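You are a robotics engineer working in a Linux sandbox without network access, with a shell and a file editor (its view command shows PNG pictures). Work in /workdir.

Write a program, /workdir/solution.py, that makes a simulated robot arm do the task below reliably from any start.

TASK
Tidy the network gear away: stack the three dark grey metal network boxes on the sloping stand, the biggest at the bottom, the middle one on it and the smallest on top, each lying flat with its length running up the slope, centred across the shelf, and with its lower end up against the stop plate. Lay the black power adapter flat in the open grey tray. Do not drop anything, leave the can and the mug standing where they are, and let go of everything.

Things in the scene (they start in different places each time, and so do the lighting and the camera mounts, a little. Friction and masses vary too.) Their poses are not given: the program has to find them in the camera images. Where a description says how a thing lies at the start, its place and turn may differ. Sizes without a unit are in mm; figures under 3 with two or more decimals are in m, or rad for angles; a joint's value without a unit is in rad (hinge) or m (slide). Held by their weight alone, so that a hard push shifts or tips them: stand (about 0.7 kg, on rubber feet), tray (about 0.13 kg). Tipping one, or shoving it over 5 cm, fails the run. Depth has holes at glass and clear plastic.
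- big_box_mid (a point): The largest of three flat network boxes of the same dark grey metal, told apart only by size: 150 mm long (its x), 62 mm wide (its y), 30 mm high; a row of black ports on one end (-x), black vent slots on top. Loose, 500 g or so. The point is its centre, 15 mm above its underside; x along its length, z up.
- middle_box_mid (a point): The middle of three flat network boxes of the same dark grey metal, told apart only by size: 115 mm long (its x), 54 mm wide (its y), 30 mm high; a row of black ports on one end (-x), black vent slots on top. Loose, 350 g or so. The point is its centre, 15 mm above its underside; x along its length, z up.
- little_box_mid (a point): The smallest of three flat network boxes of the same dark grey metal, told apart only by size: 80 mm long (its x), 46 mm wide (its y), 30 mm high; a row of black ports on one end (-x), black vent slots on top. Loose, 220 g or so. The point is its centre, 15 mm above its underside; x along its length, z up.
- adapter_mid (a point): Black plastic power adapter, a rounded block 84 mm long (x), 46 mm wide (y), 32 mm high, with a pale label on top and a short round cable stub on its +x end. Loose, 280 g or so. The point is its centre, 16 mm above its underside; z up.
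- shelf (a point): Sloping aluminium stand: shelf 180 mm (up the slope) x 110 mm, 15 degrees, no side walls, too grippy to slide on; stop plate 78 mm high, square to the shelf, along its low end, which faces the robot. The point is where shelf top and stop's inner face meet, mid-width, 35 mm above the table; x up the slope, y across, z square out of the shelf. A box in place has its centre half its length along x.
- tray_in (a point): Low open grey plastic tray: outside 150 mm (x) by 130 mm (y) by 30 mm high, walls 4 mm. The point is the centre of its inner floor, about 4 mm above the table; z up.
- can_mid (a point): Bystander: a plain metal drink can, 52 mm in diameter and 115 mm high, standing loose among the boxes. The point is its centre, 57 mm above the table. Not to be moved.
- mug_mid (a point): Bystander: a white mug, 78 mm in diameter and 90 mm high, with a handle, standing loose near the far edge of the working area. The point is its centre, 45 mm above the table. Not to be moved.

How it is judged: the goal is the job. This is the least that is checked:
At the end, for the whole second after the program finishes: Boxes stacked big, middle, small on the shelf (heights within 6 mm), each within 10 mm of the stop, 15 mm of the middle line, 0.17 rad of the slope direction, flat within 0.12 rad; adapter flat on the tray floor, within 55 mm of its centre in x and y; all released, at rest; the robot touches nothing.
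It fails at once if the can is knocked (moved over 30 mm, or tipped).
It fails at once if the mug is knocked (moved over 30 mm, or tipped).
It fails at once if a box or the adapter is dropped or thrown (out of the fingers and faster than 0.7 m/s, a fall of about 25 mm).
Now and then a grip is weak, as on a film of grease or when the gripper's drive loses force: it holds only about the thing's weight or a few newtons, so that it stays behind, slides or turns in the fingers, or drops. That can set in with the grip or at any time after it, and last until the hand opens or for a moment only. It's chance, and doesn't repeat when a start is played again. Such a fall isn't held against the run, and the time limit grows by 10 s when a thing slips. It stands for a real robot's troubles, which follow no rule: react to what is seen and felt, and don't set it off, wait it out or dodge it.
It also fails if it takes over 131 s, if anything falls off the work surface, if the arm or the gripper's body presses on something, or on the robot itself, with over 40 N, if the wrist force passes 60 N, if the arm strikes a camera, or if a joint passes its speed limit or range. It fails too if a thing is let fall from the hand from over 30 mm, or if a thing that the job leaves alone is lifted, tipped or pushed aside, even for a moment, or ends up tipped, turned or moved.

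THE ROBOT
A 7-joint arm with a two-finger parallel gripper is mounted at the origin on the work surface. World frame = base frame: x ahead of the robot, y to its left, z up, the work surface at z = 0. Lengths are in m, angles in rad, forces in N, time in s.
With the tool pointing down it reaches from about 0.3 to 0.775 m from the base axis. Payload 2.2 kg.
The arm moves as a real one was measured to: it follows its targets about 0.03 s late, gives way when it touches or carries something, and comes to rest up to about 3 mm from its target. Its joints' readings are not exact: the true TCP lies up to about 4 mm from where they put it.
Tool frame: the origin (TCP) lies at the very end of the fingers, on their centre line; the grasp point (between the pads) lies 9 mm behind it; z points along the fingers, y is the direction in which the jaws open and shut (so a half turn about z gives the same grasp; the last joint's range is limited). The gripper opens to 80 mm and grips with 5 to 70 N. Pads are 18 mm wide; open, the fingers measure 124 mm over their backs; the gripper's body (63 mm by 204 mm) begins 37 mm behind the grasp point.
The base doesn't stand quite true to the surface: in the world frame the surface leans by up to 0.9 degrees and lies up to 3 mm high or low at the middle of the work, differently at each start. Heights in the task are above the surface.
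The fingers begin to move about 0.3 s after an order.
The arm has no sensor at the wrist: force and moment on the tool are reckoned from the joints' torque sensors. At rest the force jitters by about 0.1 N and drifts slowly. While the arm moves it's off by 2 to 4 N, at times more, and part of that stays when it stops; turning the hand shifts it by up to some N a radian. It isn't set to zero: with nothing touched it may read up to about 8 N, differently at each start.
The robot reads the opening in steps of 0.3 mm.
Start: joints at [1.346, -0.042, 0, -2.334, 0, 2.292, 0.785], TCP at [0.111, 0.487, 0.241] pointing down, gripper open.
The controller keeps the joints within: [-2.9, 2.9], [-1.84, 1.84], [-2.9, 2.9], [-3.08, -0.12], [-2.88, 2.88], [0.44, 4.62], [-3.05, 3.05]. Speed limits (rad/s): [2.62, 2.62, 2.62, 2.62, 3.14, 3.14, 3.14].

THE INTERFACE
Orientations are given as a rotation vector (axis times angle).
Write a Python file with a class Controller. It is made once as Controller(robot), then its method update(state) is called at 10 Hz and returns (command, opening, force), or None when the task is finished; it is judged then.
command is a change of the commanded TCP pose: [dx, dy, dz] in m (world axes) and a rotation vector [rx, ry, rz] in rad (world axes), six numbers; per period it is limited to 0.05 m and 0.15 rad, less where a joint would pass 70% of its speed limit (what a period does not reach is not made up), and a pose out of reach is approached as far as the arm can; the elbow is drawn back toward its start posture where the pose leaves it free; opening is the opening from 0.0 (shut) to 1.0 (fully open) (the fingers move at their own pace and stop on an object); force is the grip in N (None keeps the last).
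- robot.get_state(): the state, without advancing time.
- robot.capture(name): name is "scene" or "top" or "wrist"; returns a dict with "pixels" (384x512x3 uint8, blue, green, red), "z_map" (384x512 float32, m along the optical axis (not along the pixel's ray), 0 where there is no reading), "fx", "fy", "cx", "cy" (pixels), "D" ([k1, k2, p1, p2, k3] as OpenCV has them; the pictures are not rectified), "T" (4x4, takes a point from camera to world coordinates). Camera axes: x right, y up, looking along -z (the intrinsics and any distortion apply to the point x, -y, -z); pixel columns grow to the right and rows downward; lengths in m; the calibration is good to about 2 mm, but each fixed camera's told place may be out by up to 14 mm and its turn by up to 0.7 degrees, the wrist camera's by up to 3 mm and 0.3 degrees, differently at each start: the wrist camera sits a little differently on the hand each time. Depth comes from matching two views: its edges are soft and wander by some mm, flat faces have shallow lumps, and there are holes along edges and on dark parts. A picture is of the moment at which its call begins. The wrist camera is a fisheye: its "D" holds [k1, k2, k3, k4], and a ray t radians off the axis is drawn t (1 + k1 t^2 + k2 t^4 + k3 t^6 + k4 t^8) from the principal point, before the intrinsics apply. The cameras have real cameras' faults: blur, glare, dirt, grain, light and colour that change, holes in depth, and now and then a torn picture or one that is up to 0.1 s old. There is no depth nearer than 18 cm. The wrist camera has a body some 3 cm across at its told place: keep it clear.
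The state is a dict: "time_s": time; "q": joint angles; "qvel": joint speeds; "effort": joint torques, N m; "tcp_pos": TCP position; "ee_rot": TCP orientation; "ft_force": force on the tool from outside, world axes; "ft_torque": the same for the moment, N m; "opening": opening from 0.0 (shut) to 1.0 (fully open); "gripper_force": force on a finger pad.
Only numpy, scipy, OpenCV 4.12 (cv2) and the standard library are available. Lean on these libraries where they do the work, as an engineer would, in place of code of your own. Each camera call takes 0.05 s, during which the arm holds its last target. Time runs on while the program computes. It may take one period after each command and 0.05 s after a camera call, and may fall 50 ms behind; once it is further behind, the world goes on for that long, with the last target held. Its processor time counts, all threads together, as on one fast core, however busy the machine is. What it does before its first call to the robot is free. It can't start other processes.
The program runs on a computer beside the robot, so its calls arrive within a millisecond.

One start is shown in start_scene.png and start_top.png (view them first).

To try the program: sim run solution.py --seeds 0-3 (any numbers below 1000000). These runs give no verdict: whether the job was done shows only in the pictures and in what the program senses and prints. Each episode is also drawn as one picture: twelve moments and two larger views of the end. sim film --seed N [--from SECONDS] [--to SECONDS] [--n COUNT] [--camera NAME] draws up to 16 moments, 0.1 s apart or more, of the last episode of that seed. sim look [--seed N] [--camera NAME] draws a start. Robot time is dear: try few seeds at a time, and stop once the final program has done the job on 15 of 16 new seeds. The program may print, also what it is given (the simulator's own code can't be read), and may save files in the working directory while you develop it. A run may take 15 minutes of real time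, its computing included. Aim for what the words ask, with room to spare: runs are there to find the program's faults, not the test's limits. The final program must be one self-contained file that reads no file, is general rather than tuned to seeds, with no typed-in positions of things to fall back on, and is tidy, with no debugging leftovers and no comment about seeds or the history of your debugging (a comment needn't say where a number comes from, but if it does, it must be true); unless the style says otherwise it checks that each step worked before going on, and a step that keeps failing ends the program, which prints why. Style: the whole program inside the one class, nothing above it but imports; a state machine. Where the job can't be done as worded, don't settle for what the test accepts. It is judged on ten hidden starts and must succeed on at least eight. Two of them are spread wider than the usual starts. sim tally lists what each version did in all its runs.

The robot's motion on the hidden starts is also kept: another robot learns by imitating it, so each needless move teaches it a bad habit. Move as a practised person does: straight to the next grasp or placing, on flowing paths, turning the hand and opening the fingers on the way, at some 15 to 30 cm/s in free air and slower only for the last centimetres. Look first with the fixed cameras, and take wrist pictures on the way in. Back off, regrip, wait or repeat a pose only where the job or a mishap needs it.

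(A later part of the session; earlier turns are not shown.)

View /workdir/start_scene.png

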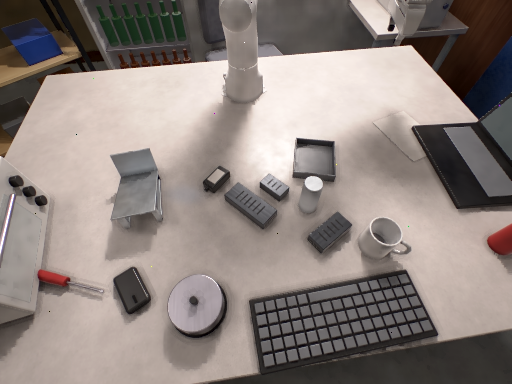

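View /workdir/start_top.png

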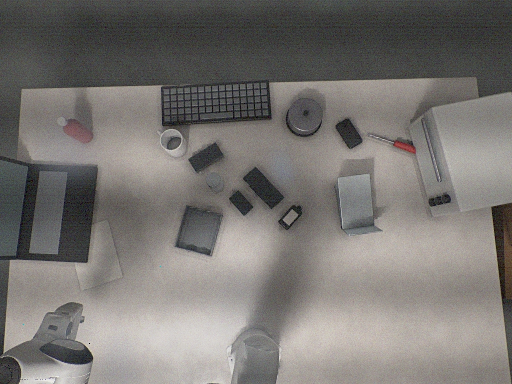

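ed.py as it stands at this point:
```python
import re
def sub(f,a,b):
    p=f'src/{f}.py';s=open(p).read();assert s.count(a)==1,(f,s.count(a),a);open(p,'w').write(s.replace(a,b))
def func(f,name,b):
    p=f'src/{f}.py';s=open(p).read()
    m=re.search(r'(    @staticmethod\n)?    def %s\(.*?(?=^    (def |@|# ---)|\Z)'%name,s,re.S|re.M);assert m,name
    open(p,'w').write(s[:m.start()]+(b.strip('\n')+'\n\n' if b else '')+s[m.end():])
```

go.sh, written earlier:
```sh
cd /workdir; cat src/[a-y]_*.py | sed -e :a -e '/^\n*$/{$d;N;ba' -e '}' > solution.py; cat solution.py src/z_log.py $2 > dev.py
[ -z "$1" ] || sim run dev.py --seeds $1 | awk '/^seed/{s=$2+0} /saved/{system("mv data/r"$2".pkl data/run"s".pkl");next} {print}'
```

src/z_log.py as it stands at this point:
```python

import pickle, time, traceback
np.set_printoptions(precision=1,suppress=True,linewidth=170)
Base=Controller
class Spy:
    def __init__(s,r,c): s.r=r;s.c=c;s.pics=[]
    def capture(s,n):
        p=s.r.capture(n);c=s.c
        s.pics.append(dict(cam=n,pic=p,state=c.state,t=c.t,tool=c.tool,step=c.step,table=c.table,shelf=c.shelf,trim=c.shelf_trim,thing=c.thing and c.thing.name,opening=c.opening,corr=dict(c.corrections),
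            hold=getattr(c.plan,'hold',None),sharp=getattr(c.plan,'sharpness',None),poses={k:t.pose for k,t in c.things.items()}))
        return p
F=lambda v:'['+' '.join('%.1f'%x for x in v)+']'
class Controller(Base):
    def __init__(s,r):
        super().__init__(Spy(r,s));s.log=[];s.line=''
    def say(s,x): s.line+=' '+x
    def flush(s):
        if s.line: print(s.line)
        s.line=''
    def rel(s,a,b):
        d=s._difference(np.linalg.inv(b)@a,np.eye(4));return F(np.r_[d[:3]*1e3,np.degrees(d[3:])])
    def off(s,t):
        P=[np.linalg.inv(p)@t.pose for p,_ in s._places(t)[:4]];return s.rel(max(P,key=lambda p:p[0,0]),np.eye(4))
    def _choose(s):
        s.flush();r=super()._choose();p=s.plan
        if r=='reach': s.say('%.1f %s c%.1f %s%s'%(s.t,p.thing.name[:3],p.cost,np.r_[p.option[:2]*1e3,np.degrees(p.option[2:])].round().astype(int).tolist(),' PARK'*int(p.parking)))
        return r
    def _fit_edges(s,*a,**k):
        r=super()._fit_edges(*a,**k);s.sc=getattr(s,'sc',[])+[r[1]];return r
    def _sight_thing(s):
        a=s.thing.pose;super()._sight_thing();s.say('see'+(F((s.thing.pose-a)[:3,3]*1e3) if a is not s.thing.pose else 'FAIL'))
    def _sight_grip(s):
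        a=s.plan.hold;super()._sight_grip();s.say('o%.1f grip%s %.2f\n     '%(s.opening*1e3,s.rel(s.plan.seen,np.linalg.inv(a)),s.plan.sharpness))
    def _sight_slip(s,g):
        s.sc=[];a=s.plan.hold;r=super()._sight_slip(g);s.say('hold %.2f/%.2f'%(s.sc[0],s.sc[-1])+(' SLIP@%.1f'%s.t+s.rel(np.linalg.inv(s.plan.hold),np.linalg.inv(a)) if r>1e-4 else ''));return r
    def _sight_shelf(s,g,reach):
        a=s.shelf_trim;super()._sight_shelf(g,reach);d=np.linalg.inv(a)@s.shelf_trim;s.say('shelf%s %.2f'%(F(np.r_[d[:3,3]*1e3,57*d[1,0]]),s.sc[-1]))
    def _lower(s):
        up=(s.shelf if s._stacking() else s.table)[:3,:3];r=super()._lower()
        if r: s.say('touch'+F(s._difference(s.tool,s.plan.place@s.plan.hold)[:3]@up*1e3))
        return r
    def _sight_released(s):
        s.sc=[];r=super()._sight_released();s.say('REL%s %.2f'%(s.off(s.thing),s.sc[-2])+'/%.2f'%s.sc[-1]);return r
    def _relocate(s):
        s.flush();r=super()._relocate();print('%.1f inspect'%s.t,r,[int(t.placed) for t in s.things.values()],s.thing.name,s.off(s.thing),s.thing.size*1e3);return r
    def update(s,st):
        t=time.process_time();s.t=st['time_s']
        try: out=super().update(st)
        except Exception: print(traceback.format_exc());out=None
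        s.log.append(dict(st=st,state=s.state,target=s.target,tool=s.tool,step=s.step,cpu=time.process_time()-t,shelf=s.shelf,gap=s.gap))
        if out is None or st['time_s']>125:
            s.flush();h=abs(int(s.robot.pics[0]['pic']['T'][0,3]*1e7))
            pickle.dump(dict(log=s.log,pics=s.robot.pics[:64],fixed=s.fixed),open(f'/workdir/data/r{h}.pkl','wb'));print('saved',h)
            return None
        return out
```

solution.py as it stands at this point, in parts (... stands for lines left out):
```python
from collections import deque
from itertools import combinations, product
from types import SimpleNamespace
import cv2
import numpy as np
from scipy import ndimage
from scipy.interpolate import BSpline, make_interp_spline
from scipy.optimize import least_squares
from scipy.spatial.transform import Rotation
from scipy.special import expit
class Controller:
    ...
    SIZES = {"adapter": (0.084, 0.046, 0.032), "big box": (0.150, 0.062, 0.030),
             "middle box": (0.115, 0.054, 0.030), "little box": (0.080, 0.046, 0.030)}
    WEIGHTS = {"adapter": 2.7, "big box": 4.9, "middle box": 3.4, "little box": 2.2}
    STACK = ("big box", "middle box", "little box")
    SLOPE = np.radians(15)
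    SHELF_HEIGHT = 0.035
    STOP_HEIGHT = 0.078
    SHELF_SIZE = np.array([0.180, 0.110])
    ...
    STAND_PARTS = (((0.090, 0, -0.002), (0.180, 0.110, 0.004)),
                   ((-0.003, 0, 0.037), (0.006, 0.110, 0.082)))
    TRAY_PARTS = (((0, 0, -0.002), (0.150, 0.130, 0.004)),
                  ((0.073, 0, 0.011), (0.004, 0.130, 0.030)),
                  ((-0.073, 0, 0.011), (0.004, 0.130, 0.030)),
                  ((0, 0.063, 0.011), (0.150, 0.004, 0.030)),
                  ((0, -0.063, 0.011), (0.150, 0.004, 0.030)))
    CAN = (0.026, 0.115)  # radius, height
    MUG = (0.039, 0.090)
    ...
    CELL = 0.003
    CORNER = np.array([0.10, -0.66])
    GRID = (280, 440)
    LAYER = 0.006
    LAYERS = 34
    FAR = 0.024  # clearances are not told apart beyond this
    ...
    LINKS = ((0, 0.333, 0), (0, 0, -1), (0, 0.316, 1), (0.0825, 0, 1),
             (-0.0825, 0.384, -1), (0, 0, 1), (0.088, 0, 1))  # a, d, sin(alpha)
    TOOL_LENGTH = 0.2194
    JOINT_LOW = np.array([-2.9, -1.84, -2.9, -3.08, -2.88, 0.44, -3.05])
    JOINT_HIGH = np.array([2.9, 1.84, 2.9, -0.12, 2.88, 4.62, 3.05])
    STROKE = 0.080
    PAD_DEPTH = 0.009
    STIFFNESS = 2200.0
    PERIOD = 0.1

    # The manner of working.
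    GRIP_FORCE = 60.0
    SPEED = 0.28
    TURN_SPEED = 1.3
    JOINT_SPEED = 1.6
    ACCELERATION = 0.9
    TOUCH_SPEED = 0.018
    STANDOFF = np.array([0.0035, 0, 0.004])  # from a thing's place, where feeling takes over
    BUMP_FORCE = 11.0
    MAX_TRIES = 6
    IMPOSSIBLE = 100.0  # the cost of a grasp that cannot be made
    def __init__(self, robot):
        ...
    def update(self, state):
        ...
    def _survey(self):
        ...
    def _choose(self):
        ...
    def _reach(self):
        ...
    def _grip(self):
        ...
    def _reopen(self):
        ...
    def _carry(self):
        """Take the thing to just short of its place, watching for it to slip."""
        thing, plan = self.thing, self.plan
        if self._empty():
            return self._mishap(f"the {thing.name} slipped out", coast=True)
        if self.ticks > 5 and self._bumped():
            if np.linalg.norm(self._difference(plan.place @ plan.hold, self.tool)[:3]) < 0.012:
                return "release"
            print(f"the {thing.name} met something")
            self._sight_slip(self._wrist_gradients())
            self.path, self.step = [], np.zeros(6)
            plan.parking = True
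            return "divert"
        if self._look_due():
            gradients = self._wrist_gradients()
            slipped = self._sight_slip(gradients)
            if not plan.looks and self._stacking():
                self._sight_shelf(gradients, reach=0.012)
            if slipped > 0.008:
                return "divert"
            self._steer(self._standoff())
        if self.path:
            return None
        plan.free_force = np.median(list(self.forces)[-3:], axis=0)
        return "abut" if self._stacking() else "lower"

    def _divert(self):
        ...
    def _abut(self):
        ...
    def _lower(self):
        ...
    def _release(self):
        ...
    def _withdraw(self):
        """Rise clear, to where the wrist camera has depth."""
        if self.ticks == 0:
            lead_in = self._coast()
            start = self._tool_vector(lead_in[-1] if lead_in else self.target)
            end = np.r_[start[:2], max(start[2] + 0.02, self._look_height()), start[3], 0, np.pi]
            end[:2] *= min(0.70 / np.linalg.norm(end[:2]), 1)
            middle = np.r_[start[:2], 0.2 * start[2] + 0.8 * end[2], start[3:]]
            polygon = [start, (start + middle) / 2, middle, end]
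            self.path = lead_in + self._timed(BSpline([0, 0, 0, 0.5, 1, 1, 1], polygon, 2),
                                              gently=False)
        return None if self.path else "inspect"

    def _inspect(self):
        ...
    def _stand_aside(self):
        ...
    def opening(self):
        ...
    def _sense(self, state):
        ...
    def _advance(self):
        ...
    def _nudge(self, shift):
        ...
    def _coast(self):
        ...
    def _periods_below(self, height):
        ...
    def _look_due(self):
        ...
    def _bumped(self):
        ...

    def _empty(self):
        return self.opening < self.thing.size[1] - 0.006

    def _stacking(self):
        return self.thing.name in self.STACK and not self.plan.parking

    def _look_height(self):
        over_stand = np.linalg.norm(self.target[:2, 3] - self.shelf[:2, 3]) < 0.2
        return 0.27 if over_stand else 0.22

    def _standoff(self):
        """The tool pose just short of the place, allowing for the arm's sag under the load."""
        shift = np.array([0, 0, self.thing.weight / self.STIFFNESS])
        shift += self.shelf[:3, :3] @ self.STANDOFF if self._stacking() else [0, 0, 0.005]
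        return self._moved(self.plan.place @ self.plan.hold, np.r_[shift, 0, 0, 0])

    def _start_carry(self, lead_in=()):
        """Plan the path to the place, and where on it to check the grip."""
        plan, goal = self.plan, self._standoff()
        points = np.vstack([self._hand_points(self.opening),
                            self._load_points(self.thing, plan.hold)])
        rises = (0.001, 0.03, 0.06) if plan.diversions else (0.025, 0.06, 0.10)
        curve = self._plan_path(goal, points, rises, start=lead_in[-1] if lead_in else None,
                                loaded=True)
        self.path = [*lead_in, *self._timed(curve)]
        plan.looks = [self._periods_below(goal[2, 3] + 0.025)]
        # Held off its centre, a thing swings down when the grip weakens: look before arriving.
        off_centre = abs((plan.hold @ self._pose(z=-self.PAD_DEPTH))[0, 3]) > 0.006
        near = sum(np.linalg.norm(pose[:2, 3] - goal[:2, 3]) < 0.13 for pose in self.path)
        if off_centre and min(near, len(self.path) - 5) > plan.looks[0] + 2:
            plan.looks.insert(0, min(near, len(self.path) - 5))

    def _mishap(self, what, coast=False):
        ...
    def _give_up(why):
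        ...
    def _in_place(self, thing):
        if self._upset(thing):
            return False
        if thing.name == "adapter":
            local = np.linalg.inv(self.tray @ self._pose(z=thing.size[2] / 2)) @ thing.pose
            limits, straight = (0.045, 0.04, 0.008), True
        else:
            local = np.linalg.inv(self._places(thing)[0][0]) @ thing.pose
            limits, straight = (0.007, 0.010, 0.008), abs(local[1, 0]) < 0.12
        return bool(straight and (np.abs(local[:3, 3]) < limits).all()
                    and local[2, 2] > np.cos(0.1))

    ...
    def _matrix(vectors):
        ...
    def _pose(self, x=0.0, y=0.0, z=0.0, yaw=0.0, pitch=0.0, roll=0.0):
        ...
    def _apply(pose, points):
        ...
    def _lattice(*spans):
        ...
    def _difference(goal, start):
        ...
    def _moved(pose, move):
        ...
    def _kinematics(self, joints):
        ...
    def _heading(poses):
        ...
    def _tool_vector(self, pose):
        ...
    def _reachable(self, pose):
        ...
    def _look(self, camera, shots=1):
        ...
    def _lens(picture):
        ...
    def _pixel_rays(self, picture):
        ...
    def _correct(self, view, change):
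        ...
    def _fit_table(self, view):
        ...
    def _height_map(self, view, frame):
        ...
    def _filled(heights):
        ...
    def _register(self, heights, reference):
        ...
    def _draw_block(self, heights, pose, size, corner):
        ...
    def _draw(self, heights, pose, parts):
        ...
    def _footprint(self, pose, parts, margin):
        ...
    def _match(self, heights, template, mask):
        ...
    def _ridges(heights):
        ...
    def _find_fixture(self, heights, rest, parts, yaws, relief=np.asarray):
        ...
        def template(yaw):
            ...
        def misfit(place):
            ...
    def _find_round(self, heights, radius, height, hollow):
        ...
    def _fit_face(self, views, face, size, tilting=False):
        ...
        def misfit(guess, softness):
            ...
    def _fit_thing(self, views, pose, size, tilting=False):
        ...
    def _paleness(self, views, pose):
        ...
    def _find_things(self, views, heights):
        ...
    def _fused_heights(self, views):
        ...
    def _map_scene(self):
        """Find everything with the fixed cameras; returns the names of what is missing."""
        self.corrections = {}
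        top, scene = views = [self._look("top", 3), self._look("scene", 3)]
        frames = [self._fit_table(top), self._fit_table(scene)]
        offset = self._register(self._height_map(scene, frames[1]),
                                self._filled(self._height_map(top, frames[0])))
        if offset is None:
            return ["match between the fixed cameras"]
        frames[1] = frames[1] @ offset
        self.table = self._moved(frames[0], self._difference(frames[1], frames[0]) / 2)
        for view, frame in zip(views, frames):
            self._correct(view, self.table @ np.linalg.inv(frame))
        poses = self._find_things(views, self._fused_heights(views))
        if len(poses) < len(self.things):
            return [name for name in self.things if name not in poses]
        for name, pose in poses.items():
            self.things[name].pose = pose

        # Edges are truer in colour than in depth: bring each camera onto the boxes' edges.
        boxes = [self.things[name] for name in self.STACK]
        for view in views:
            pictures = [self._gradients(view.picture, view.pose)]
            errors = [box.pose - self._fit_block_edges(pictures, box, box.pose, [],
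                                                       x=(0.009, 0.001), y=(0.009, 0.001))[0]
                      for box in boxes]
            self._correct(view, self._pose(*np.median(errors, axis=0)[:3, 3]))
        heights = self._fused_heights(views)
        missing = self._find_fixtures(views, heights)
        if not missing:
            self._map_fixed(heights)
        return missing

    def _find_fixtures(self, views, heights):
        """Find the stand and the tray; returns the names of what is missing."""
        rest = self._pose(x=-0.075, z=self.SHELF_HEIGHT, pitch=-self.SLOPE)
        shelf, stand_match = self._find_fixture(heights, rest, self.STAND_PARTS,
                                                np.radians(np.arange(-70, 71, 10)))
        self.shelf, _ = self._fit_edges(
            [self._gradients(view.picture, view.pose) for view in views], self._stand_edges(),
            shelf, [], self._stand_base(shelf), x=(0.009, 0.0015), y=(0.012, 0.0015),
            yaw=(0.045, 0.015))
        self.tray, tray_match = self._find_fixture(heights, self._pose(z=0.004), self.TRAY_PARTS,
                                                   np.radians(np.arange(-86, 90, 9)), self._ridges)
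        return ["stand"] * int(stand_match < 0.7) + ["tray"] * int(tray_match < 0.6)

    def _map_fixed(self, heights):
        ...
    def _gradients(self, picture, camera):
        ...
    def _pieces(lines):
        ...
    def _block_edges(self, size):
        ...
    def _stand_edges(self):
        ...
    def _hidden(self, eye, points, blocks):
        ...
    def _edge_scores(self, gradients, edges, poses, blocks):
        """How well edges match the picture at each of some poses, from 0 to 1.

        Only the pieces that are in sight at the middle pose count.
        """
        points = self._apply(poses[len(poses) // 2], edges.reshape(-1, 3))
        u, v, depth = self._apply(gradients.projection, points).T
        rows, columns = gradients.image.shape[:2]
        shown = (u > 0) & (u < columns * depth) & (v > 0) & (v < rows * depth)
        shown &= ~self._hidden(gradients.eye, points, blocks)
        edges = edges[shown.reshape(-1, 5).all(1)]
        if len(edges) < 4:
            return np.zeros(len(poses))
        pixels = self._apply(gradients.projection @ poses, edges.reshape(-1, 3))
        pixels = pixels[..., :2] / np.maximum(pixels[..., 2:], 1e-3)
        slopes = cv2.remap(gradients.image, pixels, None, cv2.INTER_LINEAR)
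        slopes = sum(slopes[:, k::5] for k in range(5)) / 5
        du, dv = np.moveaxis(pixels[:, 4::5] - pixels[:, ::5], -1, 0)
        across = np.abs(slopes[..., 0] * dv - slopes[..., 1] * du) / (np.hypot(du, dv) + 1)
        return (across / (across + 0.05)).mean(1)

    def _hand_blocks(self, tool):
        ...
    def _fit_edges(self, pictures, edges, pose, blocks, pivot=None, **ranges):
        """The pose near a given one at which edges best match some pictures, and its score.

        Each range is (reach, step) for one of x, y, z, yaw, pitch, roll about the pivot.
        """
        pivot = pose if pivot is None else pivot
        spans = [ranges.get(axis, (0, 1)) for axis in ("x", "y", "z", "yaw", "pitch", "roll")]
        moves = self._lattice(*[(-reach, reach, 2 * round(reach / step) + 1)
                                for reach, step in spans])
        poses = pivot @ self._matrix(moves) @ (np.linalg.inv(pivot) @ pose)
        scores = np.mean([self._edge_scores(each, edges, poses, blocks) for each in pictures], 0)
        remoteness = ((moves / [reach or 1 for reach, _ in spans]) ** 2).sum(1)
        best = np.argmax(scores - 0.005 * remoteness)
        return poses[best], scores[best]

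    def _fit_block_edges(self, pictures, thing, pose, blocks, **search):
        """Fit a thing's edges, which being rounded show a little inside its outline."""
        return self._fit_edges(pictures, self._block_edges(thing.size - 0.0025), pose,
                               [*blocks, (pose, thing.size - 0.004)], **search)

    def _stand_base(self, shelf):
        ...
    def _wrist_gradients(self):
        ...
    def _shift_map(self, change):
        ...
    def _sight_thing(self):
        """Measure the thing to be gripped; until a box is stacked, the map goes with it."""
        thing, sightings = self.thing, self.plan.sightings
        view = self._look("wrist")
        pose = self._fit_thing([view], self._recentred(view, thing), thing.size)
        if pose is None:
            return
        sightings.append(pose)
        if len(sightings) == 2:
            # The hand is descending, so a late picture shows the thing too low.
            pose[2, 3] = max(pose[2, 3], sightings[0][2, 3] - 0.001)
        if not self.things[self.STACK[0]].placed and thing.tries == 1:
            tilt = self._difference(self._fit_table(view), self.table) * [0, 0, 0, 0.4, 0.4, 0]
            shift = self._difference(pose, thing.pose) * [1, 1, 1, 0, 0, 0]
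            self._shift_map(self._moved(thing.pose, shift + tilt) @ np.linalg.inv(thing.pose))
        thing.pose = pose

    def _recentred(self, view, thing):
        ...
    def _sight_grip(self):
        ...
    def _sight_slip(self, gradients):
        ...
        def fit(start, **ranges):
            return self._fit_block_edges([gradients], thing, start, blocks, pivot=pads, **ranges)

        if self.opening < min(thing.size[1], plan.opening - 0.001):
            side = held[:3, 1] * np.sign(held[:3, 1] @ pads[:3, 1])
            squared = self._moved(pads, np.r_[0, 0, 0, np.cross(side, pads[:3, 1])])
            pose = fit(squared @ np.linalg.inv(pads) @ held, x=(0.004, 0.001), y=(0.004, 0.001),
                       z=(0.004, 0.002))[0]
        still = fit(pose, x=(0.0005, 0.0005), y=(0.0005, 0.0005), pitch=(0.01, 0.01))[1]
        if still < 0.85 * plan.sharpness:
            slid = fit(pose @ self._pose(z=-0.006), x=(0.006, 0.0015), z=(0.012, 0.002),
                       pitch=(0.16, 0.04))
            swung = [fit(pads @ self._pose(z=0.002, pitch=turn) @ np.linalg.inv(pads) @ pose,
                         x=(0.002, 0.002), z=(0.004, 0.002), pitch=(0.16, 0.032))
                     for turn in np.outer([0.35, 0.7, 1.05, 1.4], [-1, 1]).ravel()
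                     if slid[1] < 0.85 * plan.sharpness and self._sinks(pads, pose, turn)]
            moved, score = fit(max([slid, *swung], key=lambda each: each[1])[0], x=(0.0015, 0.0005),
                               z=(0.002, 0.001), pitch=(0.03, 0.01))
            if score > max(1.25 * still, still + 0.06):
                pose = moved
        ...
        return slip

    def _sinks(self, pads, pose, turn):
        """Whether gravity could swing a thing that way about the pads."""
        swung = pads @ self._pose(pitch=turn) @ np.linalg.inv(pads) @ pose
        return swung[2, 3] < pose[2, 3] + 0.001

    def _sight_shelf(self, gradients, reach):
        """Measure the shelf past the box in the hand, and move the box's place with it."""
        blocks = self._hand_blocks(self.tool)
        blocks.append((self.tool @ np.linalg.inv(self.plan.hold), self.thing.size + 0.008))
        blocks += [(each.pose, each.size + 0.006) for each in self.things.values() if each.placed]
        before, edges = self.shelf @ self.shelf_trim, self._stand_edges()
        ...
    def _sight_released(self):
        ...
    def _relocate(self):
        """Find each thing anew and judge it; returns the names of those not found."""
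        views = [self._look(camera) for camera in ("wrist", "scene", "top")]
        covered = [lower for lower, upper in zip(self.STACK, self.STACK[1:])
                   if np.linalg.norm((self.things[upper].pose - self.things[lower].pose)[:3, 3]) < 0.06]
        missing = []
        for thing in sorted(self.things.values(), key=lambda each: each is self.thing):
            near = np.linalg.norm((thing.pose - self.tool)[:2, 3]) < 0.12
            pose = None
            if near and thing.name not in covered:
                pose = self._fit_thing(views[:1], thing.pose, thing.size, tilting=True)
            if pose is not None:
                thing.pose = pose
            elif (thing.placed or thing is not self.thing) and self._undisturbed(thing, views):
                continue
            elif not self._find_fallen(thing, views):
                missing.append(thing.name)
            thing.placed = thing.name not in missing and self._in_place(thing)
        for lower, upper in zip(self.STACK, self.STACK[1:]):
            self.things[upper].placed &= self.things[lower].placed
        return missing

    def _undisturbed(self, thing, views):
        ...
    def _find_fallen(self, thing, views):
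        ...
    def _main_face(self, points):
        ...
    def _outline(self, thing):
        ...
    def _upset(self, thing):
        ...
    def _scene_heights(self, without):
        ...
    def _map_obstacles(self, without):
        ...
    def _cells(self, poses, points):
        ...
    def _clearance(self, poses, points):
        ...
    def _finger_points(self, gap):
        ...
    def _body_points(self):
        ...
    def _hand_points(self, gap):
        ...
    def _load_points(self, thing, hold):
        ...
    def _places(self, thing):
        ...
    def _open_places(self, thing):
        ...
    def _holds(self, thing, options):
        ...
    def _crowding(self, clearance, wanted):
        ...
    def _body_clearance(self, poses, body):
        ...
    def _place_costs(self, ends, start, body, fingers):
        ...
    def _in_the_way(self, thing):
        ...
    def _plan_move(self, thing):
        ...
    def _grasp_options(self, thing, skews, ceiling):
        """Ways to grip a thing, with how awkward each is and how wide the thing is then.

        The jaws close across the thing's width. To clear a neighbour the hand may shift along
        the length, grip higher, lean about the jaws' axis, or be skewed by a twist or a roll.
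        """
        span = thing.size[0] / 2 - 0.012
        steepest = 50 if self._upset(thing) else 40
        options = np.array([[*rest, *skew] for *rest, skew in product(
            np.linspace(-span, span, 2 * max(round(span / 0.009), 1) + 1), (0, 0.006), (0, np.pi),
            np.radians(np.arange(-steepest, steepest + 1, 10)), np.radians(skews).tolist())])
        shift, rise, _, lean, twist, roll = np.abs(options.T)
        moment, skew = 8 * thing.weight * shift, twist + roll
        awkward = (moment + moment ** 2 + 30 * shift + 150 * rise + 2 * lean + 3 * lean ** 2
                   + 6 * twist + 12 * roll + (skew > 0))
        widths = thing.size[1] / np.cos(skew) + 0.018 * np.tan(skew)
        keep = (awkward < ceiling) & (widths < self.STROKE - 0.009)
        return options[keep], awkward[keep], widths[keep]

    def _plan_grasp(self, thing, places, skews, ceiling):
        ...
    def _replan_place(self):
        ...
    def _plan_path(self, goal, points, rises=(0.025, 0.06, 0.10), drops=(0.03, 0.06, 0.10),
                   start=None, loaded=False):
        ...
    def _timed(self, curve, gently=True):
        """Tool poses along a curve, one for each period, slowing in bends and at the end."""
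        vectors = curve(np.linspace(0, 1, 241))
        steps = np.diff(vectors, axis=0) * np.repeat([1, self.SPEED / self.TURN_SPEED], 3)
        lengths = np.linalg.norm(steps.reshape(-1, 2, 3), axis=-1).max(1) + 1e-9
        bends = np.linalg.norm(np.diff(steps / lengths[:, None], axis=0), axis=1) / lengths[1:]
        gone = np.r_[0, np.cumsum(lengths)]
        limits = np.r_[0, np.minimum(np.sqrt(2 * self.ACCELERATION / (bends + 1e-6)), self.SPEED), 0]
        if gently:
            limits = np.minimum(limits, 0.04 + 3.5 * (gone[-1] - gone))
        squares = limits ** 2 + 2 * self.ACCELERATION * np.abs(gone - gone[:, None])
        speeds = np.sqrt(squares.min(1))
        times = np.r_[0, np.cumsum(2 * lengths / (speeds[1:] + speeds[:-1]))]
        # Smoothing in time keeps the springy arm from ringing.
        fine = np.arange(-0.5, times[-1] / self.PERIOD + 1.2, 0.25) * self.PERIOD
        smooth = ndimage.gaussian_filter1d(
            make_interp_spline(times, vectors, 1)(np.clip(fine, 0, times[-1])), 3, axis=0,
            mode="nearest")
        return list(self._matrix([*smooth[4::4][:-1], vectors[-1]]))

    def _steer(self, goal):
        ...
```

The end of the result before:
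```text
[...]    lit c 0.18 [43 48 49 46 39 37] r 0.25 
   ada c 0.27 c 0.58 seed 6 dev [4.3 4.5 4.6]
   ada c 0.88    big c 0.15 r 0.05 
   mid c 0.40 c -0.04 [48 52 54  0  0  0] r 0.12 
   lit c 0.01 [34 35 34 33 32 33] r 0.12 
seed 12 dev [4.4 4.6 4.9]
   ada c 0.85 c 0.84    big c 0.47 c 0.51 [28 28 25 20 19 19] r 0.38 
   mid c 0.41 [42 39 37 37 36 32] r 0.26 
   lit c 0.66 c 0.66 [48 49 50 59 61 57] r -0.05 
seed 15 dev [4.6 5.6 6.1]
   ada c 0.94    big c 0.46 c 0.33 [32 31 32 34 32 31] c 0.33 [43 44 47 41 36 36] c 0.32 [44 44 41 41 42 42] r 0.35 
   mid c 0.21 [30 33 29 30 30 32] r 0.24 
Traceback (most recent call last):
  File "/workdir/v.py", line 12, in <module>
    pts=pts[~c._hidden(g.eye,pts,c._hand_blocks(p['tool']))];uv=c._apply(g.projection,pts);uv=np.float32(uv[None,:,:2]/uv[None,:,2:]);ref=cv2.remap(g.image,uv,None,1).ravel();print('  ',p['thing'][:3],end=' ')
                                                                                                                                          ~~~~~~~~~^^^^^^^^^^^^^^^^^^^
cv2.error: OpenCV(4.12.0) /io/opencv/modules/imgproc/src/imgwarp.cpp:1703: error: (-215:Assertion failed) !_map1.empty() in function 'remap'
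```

```bash
cd /workdir; python3 - <<'E'
from ed import *
sub('a_head','GRIP_FORCE = 60.0','GRIP_FORCE = 70.0')
sub('d_see2','across + 0.05','across + 0.04')
func('d_see3','_sight_shelf','''
    def _sight_shelf(self, gradients, reach, held=True):
        """Measure the shelf past the boxes and the hand, and move the box's place with it.

        The picture may be late, so it is tried against where the hand has just been.
        """
        blocks = self._hand_blocks(self.tool)
        for thing in self.things.values():
            in_hand = held and thing is self.thing
            blocks.append((self.tool @ np.linalg.inv(self.plan.hold) if in_hand else thing.pose,
                           thing.size + 0.007))
        before, edges = self.shelf @ self.shelf_trim, self._stand_edges()
        fits = []
        for age in (0, 0.4, 0.8) if np.linalg.norm(self.step[:3]) > 0.003 else (0,):
            late = self.tool @ np.linalg.inv(self._moved(self.tool, -age * self.step))
            shelf = late @ before
            for across, yaw in (((reach, 0.0015), 0.016), ((0.001, 0.0005), 0.008)):
                shelf, score = self._fit_edges([gradients], edges, shelf, blocks,
                                               self._stand_base(shelf), x=across, y=across,
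                                               yaw=(yaw, yaw))
            fits.append((score - 0.02 * age, np.linalg.inv(late) @ shelf))
        score, shelf = max(fits, key=lambda fit: fit[0])
        if score > 0.22:
            self.shelf_trim = np.linalg.inv(self.shelf) @ shelf
            self.plan.place = shelf @ np.linalg.inv(before) @ self.plan.place
            for name in self.STACK:
                if self.things[name].placed:
                    self.things[name].pose = shelf @ np.linalg.inv(before) @ self.things[name].pose
''')
sub('d_see3','scores - 0.005 * remoteness','scores - 0.008 * remoteness')
sub('d_see3','''        if not self.things[self.STACK[0]].placed and thing.tries == 1:
            tilt = self._difference(self._fit_table(view), self.table) * [0, 0, 0, 0.4, 0.4, 0]
            shift = self._difference(pose, thing.pose) * [1, 1, 1, 0, 0, 0]
            self._shift_map(self._moved(thing.pose, shift + tilt) @ np.linalg.inv(thing.pose))
''','''        if not self.things[self.STACK[0]].placed and thing.tries == 1:
            mapped = self.table @ thing.mapped
            share = 0.3 if self.things["adapter"].placed else 0.7 if len(sightings) > 1 else 1
            tilt = self._difference(self._fit_table(view), self.table) * [0, 0, 0, 0.6, 0.6, 0]
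            shift = self._difference(pose, mapped) * [1, 1, 1, 0, 0, 0]
            self._shift_map(self._moved(mapped, share * (shift + tilt)) @ np.linalg.inv(mapped))
''')
sub('d_see','''        boxes = [self.things[name] for name in self.STACK]
        for view in views:
            pictures = [self._gradients(view.picture, view.pose)]
''','''        boxes = [self.things[name] for name in self.STACK]
        for view in views:
            pictures = [self._gradients(view.picture, view.pose)]
''')
sub('d_see','''        heights = self._fused_heights(views)
        missing = self._find_fixtures(views, heights)''','''        pictures = [self._gradients(view.picture, view.pose) for view in views]
        for thing in self.things.values():
            thing.pose, _ = self._fit_block_edges(pictures, thing, thing.pose, [], x=(0.003, 0.001),
                                                  y=(0.003, 0.001), yaw=(0.04, 0.02))
            thing.mapped = np.linalg.inv(self.table) @ thing.pose
        heights = self._fused_heights(views)
        missing = self._find_fixtures(pictures, heights)''')
sub('d_see','def _find_fixtures(self, views','def _find_fixtures(self, pictures')
sub('d_see','''self._fit_edges(
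            [self._gradients(view.picture, view.pose) for view in views], self._stand_edges(),
            shelf, [], self._stand_base(shelf), x=(0.009, 0.0015), y=(0.012, 0.0015),
            yaw=(0.045, 0.015))''','''self._fit_edges(pictures, self._stand_edges(), shelf, [],
                                        self._stand_base(shelf), x=(0.009, 0.0015),
                                        y=(0.012, 0.0015), yaw=(0.048, 0.012))''')
sub('d_see3','''            if score > max(1.25 * still, still + 0.06):
''','''            # The adapter's edges are too round to show anything but a swing.
            telling = thing.name in self.STACK or moved[:3, 0] @ pose[:3, 0] < np.cos(0.25)
            if telling and score > max(1.25 * still, still + 0.06):
''')
sub('d_see3','''        covered = [''','''        if self._over_stand():
            self._sight_shelf(self._gradients(views[0].picture, views[0].pose), 0.009, held=False)
        covered = [''')
func('b_states','_look_height','''
    def _over_stand(self):
        return np.linalg.norm((self.target - self._stand_base(self.shelf))[:2, 3]) < 0.16
''')
sub('b_states','''            end = np.r_[start[:2], max(start[2] + 0.02, self._look_height()), start[3], 0, np.pi]''','''            height = max(start[2] + 0.02, 0.27 if self._over_stand() else 0.22)
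            end = np.r_[start[:2], height, start[3], 0, np.pi]''')
sub('b_states','''            limits, straight = (0.007, 0.010, 0.008), abs(local[1, 0]) < 0.12''','''            local[0, 3] += 0.004  # no box can be in the stop plate, so only a gap counts
            limits, straight = (0.011, 0.010, 0.008), abs(local[1, 0]) < 0.12''')
sub('b_states','slipped > 0.008','slipped > 0.02')
sub('b_states','reach=0.012','reach=0.0135')
sub('b_states','[0, 0, 0.005]','[0, 0, 0.006]')
sub('b_states','''        plan.looks = [self._periods_below(goal[2, 3] + 0.025)]
''','''        last = self._periods_below(goal[2, 3] + 0.03)
        plan.looks = [last] if self.thing.name in self.STACK else []
''')
sub('b_states','> plan.looks[0] + 2','> last + 2')
sub('e_plan','0.04 + 3.5 *','0.028 + 3.3 *')
sub('e_plan','+ 12 * roll + (skew > 0))','+ 12 * roll + (skew > 0) * (1 + (lean > 0) * (0.4 * thing.weight + moment)))')
sub('e_plan','''or be skewed by a twist or a roll.
''','''or be skewed by a twist or a roll.
        Skewed and leaning at once, the pads bite with their corners only and hold little moment.
''')
sub('z_log','def _sight_shelf(s,g,reach):','def _sight_shelf(s,g,reach,held=True):')
sub('z_log','_sight_shelf(g,reach)','_sight_shelf(g,reach,held)')
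E
bash go.sh 15; bash go.sh 32;bash go.sh 19; bash go.sh 7-11
```

```text
seed 15: ran (34.0 s, 0.4 s of it while the program computed)
  peaks (forces smoothed over 0.04 s; joint_speed as a share of its limit): {'wrist_N': 7.64, 'joint_speed': 0.55}
  printed:
     0.0 ada c0.9 [0, 0, 0, 10, 0, 0] see[0.1 5.6 1.8] see[1.3 -0.1 0.7] o45.5 grip[-2.7 1.8 1.9 0.0 -0.0 0.0] 0.49
          touch[-0.4 -0.1 0.6]
     9.2 big c6.5 [27, 6, 0, 10, 0, 0] see[-2.8 -6.6 0.6] see[0.6 -0.1 0.0] o61.2 grip[-2.4 2.4 -1.0 -0.0 -0.0 0.9] 0.58
          hold 0.62/0.62 hold 0.64/0.64 shelf[6.3 1.4 -1.7 -0.9] 0.50 touch[0.5 0.9 4.1] shelf[0.5 3.4 -0.1 -0.9] 0.59 REL[0.5 1.6 -1.6 0.4 -0.1 0.9] 0.59/0.63
     16.4 mid c0.2 [0, 0, 0, 0, 0, 0] see[-0.2 1.2 0.1] see[-0.3 -0.6 -0.8] o53.2 grip[2.9 2.4 0.3 0.0 -0.0 -0.0] 0.63
          hold 0.61/0.61 shelf[-0.5 -2.9 0.1 0.9] 0.41 touch[-1.4 2.1 -1.4] shelf[0.0 -2.9 -0.0 0.9] 0.44 REL[-1.3 3.3 0.2 -0.2 -0.1 -0.9] 0.68/0.68
     24.3 lit c4.5 [-28, 0, 180, 30, 0, 0] see[1.4 3.3 1.9] see[0.2 -0.2 -0.6] o45.8 grip[-3.6 3.0 -0.0 0.0 -0.0 -0.9] 0.37
          hold 0.61/0.61 hold 0.61/0.61 shelf[0.5 4.4 -0.1 -0.9] 0.47 touch[-0.7 1.4 -0.5] shelf[-1.4 -0.5 0.4 -0.0] 0.65 REL[-0.0 -1.9 -1.0 0.1 0.1 -0.1] 0.45/0.66
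    32.5 inspect [] [1, 1, 1, 1] little box [-2.6 -5.5 0.0 -0.5 0.3 2.4] [80. 46. 30.]
     shelf[0.5 -0.4 -0.1 0.9] 0.49
seed 15 drawn, picture: /workdir/pics/film_57_15.png
1 run
seed 32: ran (32.59 s, 0.34 s of it while the program computed)
  peaks (forces smoothed over 0.04 s; joint_speed as a share of its limit): {'wrist_N': 8.93, 'joint_speed': 0.64}
  printed:
     0.0 ada c1.1 [0, 0, 0, -10, 0, 0] see[-0.3 -9.2 -5.2] see[-0.8 1.6 0.3] o45.5 grip[-2.8 0.6 -1.4 -0.0 0.0 0.0] 0.52
          touch[-0.4 0.9 -4.5]
     8.0 big c13.5 [-63, 0, 0, -30, 0, 0] see[3.6 1.5 2.6] see[-0.3 -0.2 -0.4] o61.2 grip[1.0 -0.0 -0.6 -0.0 0.0 -0.0] 0.61
          hold 0.67/0.67 hold 0.71/0.71 shelf[-1.4 1.5 0.4 -0.0] 0.60 touch[0.1 0.3 2.0] shelf[-1.4 -1.1 0.4 -0.9] 0.36 REL[1.2 -2.4 -2.2 -0.1 0.0 0.8] 0.65/0.66
     15.3 mid c1.8 [0, 0, 0, -10, 0, 0] see[-0.6 0.2 -0.5] see[1.3 -0.4 0.1] o53.2 grip[-1.1 -0.0 0.5 0.0 0.0 -0.0] 0.62
          hold 0.65/0.65 shelf[-5.3 -4.5 1.4 -0.0] 0.60 touch[3.9 -0.9 -4.0] shelf[2.4 4.9 -0.7 -0.9] 0.58 REL[-0.0 -4.4 -0.7 -0.0 -0.0 1.4] 0.66/0.67
     23.2 lit c0.1 [0, 0, 0, 0, 0, 0] see[3.8 2.4 0.4] see[0.5 -0.0 0.5] o45.5 grip[-1.0 0.6 0.0 -0.0 0.0 0.0] 0.50
          hold 0.65/0.65 shelf[1.0 -4.0 -0.3 -0.0] 0.46 touch[0.1 -0.4 0.6] shelf[-1.4 4.5 0.4 -0.0] 0.51 REL[1.1 -4.8 -1.3 -0.2 0.1 0.4] 0.67/0.67
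    31.1 inspect [] [1, 1, 1, 1] little box [2.5 -3.1 -0.1 0.5 0.0 0.2] [80. 46. 30.]
     shelf[-1.4 1.6 0.4 0.9] 0.50
seed 32 drawn, picture: /workdir/pics/film_58_32.png
1 run
seed 19: stopped at 60.06 s: the program stopped with an error, or used up its computing time (60.06 s, 0.96 s of it while the program computed)
  peaks (forces smoothed over 0.04 s; joint_speed as a share of its limit): {'wrist_N': 7.4, 'joint_speed': 0.55}
  printed:
    Traceback (most recent call last):
      File "/workdir/dev.py", line 1511, in update
    OSError: [Errno 27] File too large
     0.0 ada c0.9 [0, 0, 0, 0, 0, 0] see[-6.5 -4.4 2.7] see[1.0 -0.5 0.5] o45.5 grip[0.3 0.0 -0.7 0.0 -0.0 -0.0] 0.40
          touch[-0.1 1.5 4.1]
     8.3 big c0.9 [0, 0, 180, 0, 0, 0] see[2.1 -0.5 -0.4] see[-0.2 -0.4 -0.4] o61.2 grip[-1.8 -1.2 0.9 -0.0 -0.0 0.0] 0.68
          hold 0.73/0.73 shelf[4.3 -11.0 -1.2 -0.0] 0.27 touch[1.3 -1.0 -3.1] shelf[0.5 -1.5 -0.1 -0.0] 0.32 REL[0.8 -1.9 1.5 -0.0 0.0 -0.1] 0.65/0.66
     15.4 mid c6.9 [0, 0, 180, 10, -25, 0] see[1.9 0.7 -1.1] see[0.4 0.2 0.3] o64.8 grip[-3.7 -0.0 -0.4 0.0 0.0 0.9] 0.46
          hold 0.55/0.55 shelf[-0.0 13.0 0.0 -0.0] 0.35 touch[-1.6 -0.4 0.9] shelf[0.5 -0.7 -0.1 0.4] 0.39 REL[2.3 -0.4 0.2 0.2 0.0 -0.5] 0.43/0.43
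     21.4 lit c0.2 [0, 0, 180, 0, 0, 0] see[1.8 -0.3 0.4] see[0.1 0.1 0.4] o45.5 grip[-2.3 -1.8 0.6 -0.0 0.0 -0.0] 0.55
          hold 0.59/0.59 shelf[-1.4 9.0 0.4 -0.0] 0.43 touch[0.0 -0.4 -0.6] shelf[1.0 -2.6 -0.3 -0.9] 0.66 REL[2.3 -2.9 -1.6 -0.2 0.1 0.8] 0.59/0.60
    30.4 inspect [] [1, 1, 1, 0] little box [-2.7 -10.8 0.4 -0.7 -0.1 0.6] [80. 46. 30.]
     shelf[-3.9 -4.5 1.0 0.0] 0.38
     30.4 lit c1.4 [9, 6, 180, 0, 0, 0] see[-0.7 -0.2 -0.5] see[0.9 -0.8 -0.2] o45.2 grip[-1.8 -1.2 0.5 -0.0 0.0 0.0] 0.64
          hold 0.54/0.54 hold 0.54/0.54 shelf[2.9 9.0 -0.8 0.0] 0.41 touch[0.3 -0.1 0.4] shelf[0.5 -4.5 -0.1 0.0] 0.58 REL[0.3 -4.6 0.1 -0.0 0.1 0.0] 0.63/0.63
    36.6 inspect [] [1, 1, 1, 0] little box [-1.8 -12.6 -0.0 -0.5 -0.2 -0.1] [80. 46. 30.]
     shelf[-2.9 -4.5 0.8 0.0] 0.40
     36.6 lit c1.4 [9, 6, 180, 0, 0, 0] see[0.3 -0.6 -0.1] see[0.1 -0.8 -0.4] o45.2 grip[-2.0 -1.2 0.5 -0.0 -0.0 0.9] 0.64
          hold 0.56/0.56 hold 0.58/0.58 shelf[2.4 9.0 -0.6 0.0] 0.41 touch[-0.1 -0.0 -0.1] shelf[-1.4 -4.0 0.4 0.0] 0.51 REL[-0.3 -4.0 -1.4 0.0 0.0 0.0] 0.59/0.61
    43.0 inspect [] [1, 1, 1, 0] little box [-2.4 -13.0 -0.1 -0.7 -0.2 0.4] [80. 46. 30.]
     shelf[-1.4 -5.5 0.4 -0.0] 0.40
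    the little box slipped out
     43.0 lit c1.4 [9, 6, 180, 0, 0, 0] see[0.0 -0.0 -0.2] see[0.5 -1.1 -0.2] o45.2 grip[-2.0 -1.2 0.5 -0.0 0.0 -0.0] 0.62
         
    47.3 inspect [] [1, 1, 1, 0] little box [-1.3 -18.9 0.3 -0.2 -0.1 0.4] [80. 46. 30.]
     shelf[1.4 0.0 -0.4 0.0] 0.45
     47.3 lit c1.4 [9, 6, 180, 0, 0, 0] see[-0.2 -0.4 -0.3] see[0.0 -0.5 -0.4] o45.2 grip[-1.9 -1.2 0.5 -0.0 0.0 0.9] 0.64
          hold 0.57/0.57 hold 0.56/0.56 shelf[1.4 9.0 -0.4 0.0] 0.41 touch[-0.1 -0.1 -0.0] shelf[-4.8 -3.5 1.3 0.0] 0.45 REL[-3.6 -3.4 -2.3 0.0 0.0 0.0] 0.60/0.62
    53.7 inspect [] [1, 1, 1, 0] little box [-1.6 -12.5 0.2 -0.5 -0.3 -1.3] [80. 46. 30.]
     shelf[2.9 -5.9 -0.8 0.9] 0.39
     53.7 lit c1.4 [9, 6, 180, 0, 0, 0] see[-0.1 -0.1 -0.2] see[0.5 -0.7 -0.3] o45.2 grip[-2.0 -1.2 0.5 -0.0 -0.0 0.9] 0.65
          hold 0.56/0.56 hold 0.57/0.57 shelf[1.5 9.9 -0.4 -0.9] 0.41 touch[0.6 -0.6 -0.0] shelf[0.5 -4.5 -0.1 0.0] 0.58 REL[0.2 -4.8 0.3 -0.1 0.0 0.0] 0.59/0.60
    59.9 inspect [] [1, 1, 1, 0] little box [-2.7 -12.6 -0.1 -1.1 -0.2 -0.3] [80. 46. 30.]
     shelf[-2.9 -4.5 0.8 0.0] 0.41
    stopping: the little box failed 6 times
seed 19 drawn, picture: /workdir/pics/film_59_19.png
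1 run
seed 7: ran (35.49 s, 0.74 s of it while the program computed)
  peaks (forces smoothed over 0.04 s; joint_speed as a share of its limit): {'wrist_N': 9.32, 'joint_speed': 0.76}
  printed:
     0.0 ada c0.5 [0, 0, 0, 0, 0, 0] see[-0.9 6.0 -1.5] see[0.7 -0.4 0.2] o45.5 grip[-2.5 0.6 -2.1 -0.0 0.0 0.0] 0.50
          touch[-0.5 1.3 0.4]
     8.9 big c4.5 [-27, 0, 0, -10, 0, 0] see[0.2 -2.2 0.4] see[0.1 -0.2 -0.4] o61.2 grip[2.1 0.6 -0.5 -0.0 0.0 -0.9] 0.73
          hold 0.68/0.68 hold 0.75/0.75 shelf[0.0 0.0 0.0 0.0] 0.00 touch[-1.5 -0.7 -0.8] shelf[-1.9 -2.6 0.5 -0.9] 0.49 REL[-0.4 4.6 -1.6 0.2 -0.0 0.9] 0.66/0.66
     16.6 mid c5.9 [27, 0, 180, -30, 0, 0] see[2.9 -5.4 1.7] see[-0.5 -1.0 -0.9] o53.2 grip[1.1 -0.6 1.9 0.0 -0.0 -0.9] 0.73
          hold 0.77/0.77 hold 0.73/0.73 shelf[0.0 -0.4 -0.0 0.9] 0.54 touch[3.2 -1.8 4.6] shelf[1.0 -0.8 -0.3 -0.4] 0.50 REL[2.2 -0.7 -0.5 0.3 0.4 -0.3] 0.53/0.55
     25.4 lit c2.9 [-19, 0, 180, 20, 0, 0] see[1.5 -6.4 0.6] see[0.3 -0.6 -0.4] o45.5 grip[0.2 -0.6 1.3 -0.0 0.0 0.0] 0.43
          hold 0.73/0.73 hold 0.66/0.66 shelf[-3.4 -3.0 0.9 0.0] 0.41 touch[1.5 -2.8 -4.6] shelf[-0.5 1.5 0.1 0.0] 0.37 REL[1.1 -4.1 -1.0 -0.2 -0.1 -0.1] 0.39/0.41
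    34.0 inspect [] [1, 1, 1, 1] little box [-1.3 -7.4 2.0 0.2 -0.1 2.5] [80. 46. 30.]
     shelf[2.4 2.9 -0.6 -0.9] 0.34
seed 8: ran (33.93 s, 0.53 s of it while the program computed)
  peaks (forces smoothed over 0.04 s; joint_speed as a share of its limit): {'wrist_N': 6.68, 'joint_speed': 0.4}
  printed:
     0.0 ada c2.5 [0, 6, 0, 0, 0, 0] see[-10.4 10.4 1.5] see[1.5 -0.2 0.1] o45.2 grip[-1.9 0.6 -2.6 -0.0 -0.0 0.0] 0.50
          touch[-1.3 1.9 -0.3]
     8.3 big c0.4 [0, 0, 0, 0, 0, 0] see[-1.2 -0.4 0.9] see[-0.9 -0.2 -0.3] o61.2 grip[1.8 0.6 0.5 0.0 -0.0 -0.0] 0.58
          hold 0.70/0.70 shelf[2.9 -2.9 -0.8 0.9] 0.39 touch[-2.2 -0.4 1.7] shelf[-1.0 4.4 0.3 -0.9] 0.36 REL[-0.5 -3.0 -2.6 0.1 -0.0 0.8] 0.64/0.68
     15.6 mid c0.1 [0, 0, 180, 0, 0, 0] see[0.9 0.5 -0.0] see[0.8 0.2 0.1] o53.2 grip[-2.1 -0.6 -0.6 0.0 -0.0 0.9] 0.54
          hold 0.62/0.62 shelf[-1.4 -2.9 0.4 0.9] 0.35 touch[0.3 -1.2 -1.6] shelf[1.0 -0.0 -0.3 0.0] 0.40 REL[2.1 -0.2 0.5 -0.1 0.1 -0.1] 0.63/0.65
     23.2 lit c0.9 [0, 0, 0, 0, 0, 0] see[1.9 0.7 0.4] see[0.4 -0.1 0.2] o45.5 grip[-1.3 1.8 -1.7 0.0 0.0 -0.0] 0.59
          hold 0.59/0.59 shelf[-1.9 -2.4 0.5 0.9] 0.32 touch[3.0 -0.5 -0.3] shelf[1.5 1.2 -0.4 -0.4] 0.37 REL[-0.6 -1.2 -0.8 0.2 -0.0 0.4] 0.58/0.63
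    32.4 inspect [] [1, 1, 1, 1] little box [-1.3 -0.8 1.3 0.2 0.1 0.7] [80. 46. 30.]
     shelf[0.0 2.2 -0.0 -0.4] 0.44
seed 9: ran (31.25 s, 0.45 s of it while the program computed)
  peaks (forces smoothed over 0.04 s; joint_speed as a share of its limit): {'wrist_N': 7.66, 'joint_speed': 0.57}
  printed:
     0.0 ada c0.6 [0, 0, 0, 0, 0, 0] see[-2.9 -1.7 -0.0] see[0.3 -0.7 0.2] o45.5 grip[1.8 -2.4 -1.1 0.0 -0.0 -0.0] 0.40
          touch[-0.8 1.1 2.8]
    the big box moved 7 mm in the fingers
     8.5 big c1.0 [0, 0, 180, 0, 0, 0] see[-2.2 -1.6 0.5] see[-0.6 -0.1 -0.2] o61.2 grip[-1.6 1.8 -0.7 0.0 0.0 -0.0] 0.51
          hold 0.41/0.58 SLIP@13.4[-2.4 1.8 4.1 -0.0 2.3 -0.0] shelf[-1.4 3.7 0.4 -0.4] 0.42 touch[0.5 0.8 4.3] shelf[-1.4 -3.0 0.4 0.0] 0.35 REL[-1.4 -3.9 -3.3 0.0 0.1 -0.1] 0.57/0.58
     15.1 mid c1.0 [0, 0, 0, 0, 0, 0] see[-0.5 0.3 0.5] see[0.1 0.3 0.2] o53.2 grip[-2.2 -0.0 -0.7 -0.0 0.0 0.0] 0.59
          hold 0.47/0.50 shelf[0.0 -7.4 -0.0 0.9] 0.47 touch[2.1 -0.5 -2.2] shelf[-2.9 3.5 0.8 0.0] 0.36 REL[3.7 -3.3 -1.3 -0.0 -0.0 -0.1] 0.53/0.54
     21.9 lit c0.2 [0, 0, 180, 0, 0, 0] see[0.4 0.9 0.6] see[0.4 -0.5 0.1] o45.5 grip[-0.8 1.2 -0.7 0.0 0.0 0.0] 0.40
          hold 0.50/0.50 shelf[1.5 -3.1 -0.4 -0.9] 0.46 touch[0.8 -0.4 -3.0] shelf[0.0 3.5 0.0 0.0] 0.47 REL[-0.3 3.3 -0.2 0.1 0.0 -0.1] 0.53/0.54
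    29.8 inspect [] [1, 1, 1, 1] little box [-2.7 5.4 -0.1 0.3 -0.2 0.2] [80. 46. 30.]
     shelf[-2.9 3.0 0.8 -0.0] 0.56
seed 10: ran (33.93 s, 0.48 s of it while the program computed)
  peaks (forces smoothed over 0.04 s; joint_speed as a share of its limit): {'wrist_N': 8.32, 'joint_speed': 0.69}
  printed:
     0.0 ada c0.7 [0, 0, 0, 0, 0, 0] see[-6.7 -2.9 -3.5] see[0.6 0.1 0.7] o45.5 grip[-3.0 -0.6 -0.4 -0.0 0.0 -0.0] 0.54
          touch[-0.3 0.0 -4.0]
     9.2 big c5.9 [-9, 6, 0, 0, 0, -10] see[2.3 -1.4 0.7] see[0.7 0.6 0.2] o62.7 grip[2.0 1.2 0.9 0.0 -0.0 -0.0] 0.60
          hold 0.78/0.78 hold 0.81/0.81 shelf[9.2 -1.6 -2.5 -0.9] 0.30 touch[-2.2 1.3 2.7] shelf[-4.8 0.8 1.3 0.4] 0.30 REL[1.7 0.8 -2.9 -0.1 -0.0 -0.4] 0.75/0.75
     16.7 mid c0.5 [0, 0, 180, 0, 0, 0] see[0.4 2.3 -0.4] see[-0.3 0.3 -0.4] o53.2 grip[-2.9 -1.8 0.4 0.0 -0.0 -0.0] 0.50
          hold 0.67/0.67 shelf[0.5 -0.4 -0.1 0.9] 0.31 touch[-0.6 1.4 -1.3] shelf[1.4 -0.5 -0.4 0.0] 0.37 REL[2.6 -1.4 -0.8 -0.1 0.2 -0.0] 0.67/0.67
     24.4 lit c0.2 [0, 0, 180, 0, 0, 0] see[-1.0 1.8 -0.8] see[-0.2 -0.1 -0.5] o45.5 grip[-2.2 -1.8 -0.7 -0.0 0.0 0.0] 0.52
          hold 0.64/0.64 shelf[-1.9 1.0 0.5 0.0] 0.34 touch[0.2 1.5 0.1] shelf[1.9 -2.9 -0.5 0.9] 0.36 REL[2.7 -3.9 -0.7 0.1 0.2 -1.0] 0.64/0.66
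    32.5 inspect [] [1, 1, 1, 1] little box [-1.9 -4.0 0.4 0.0 0.6 0.1] [80. 46. 30.]
     shelf[-1.4 4.9 0.4 -0.9] 0.49
seed 11: ran (32.08 s, 0.33 s of it while the program computed)
  peaks (forces smoothed over 0.04 s; joint_speed as a share of its limit): {'wrist_N': 7.66, 'joint_speed': 0.56}
  printed:
     0.0 ada c0.6 [0, 0, 0, 0, 0, 0] see[12.9 6.3 0.8] see[0.6 0.5 0.1] o45.5 grip[-2.5 -2.4 -0.1 0.0 0.0 0.0] 0.53
          touch[-0.8 1.6 0.1]
     8.5 big c5.2 [-27, 0, 180, 30, 0, 0] see[-4.7 2.6 2.4] see[0.3 -0.0 0.0] o61.2 grip[-1.9 1.2 -1.4 0.0 0.0 0.0] 0.45
          hold 0.62/0.62 hold 0.62/0.62 shelf[1.0 0.5 -0.3 0.0] 0.41 touch[-2.6 -0.2 2.3] shelf[2.9 -1.4 -0.8 0.9] 0.39 REL[3.2 0.4 -1.8 0.4 0.1 -0.9] 0.49/0.51
     15.4 mid c0.1 [0, 0, 180, 0, 0, 0] see[-1.7 -0.3 -1.5] see[0.2 -1.1 -0.8] o53.2 grip[-2.2 0.6 0.2 0.0 -0.0 -0.0] 0.46
          hold 0.67/0.67 shelf[-4.8 -1.6 1.3 -0.9] 0.15 touch[1.1 -0.6 -2.2] shelf[1.0 0.5 -0.3 0.0] 0.30 REL[1.7 0.2 -1.1 0.0 0.1 -0.0] 0.62/0.64
     21.7 lit c1.5 [0, 0, 180, 0, 0, 0] see[-0.4 2.3 -0.8] see[0.7 -0.1 0.2] o45.5 grip[-3.3 0.0 0.1 0.0 0.0 -0.9] 0.59
          hold 0.69/0.69 shelf[-0.5 0.5 0.1 0.0] 0.24 touch[0.7 -4.5 -2.5] shelf[1.4 -1.0 -0.4 0.0] 0.32 REL[2.9 3.0 -1.1 0.2 0.1 -0.6] 0.60/0.62
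    30.6 inspect [] [1, 1, 1, 1] little box [-2.0 4.1 1.0 0.3 -0.3 0.3] [80. 46. 30.]
     shelf[-2.9 2.5 0.8 0.0] 0.43
seed 7 drawn, picture: /workdir/pics/film_64_7.png
seed 8 drawn, picture: /workdir/pics/film_64_8.png
seed 9 drawn, picture: /workdir/pics/film_64_9.png
seed 10 drawn, picture: /workdir/pics/film_64_10.png
seed 11 drawn, picture: /workdir/pics/film_64_11.png
5 run
mv: cannot stat 'data/r.pkl': No such file or directory
```

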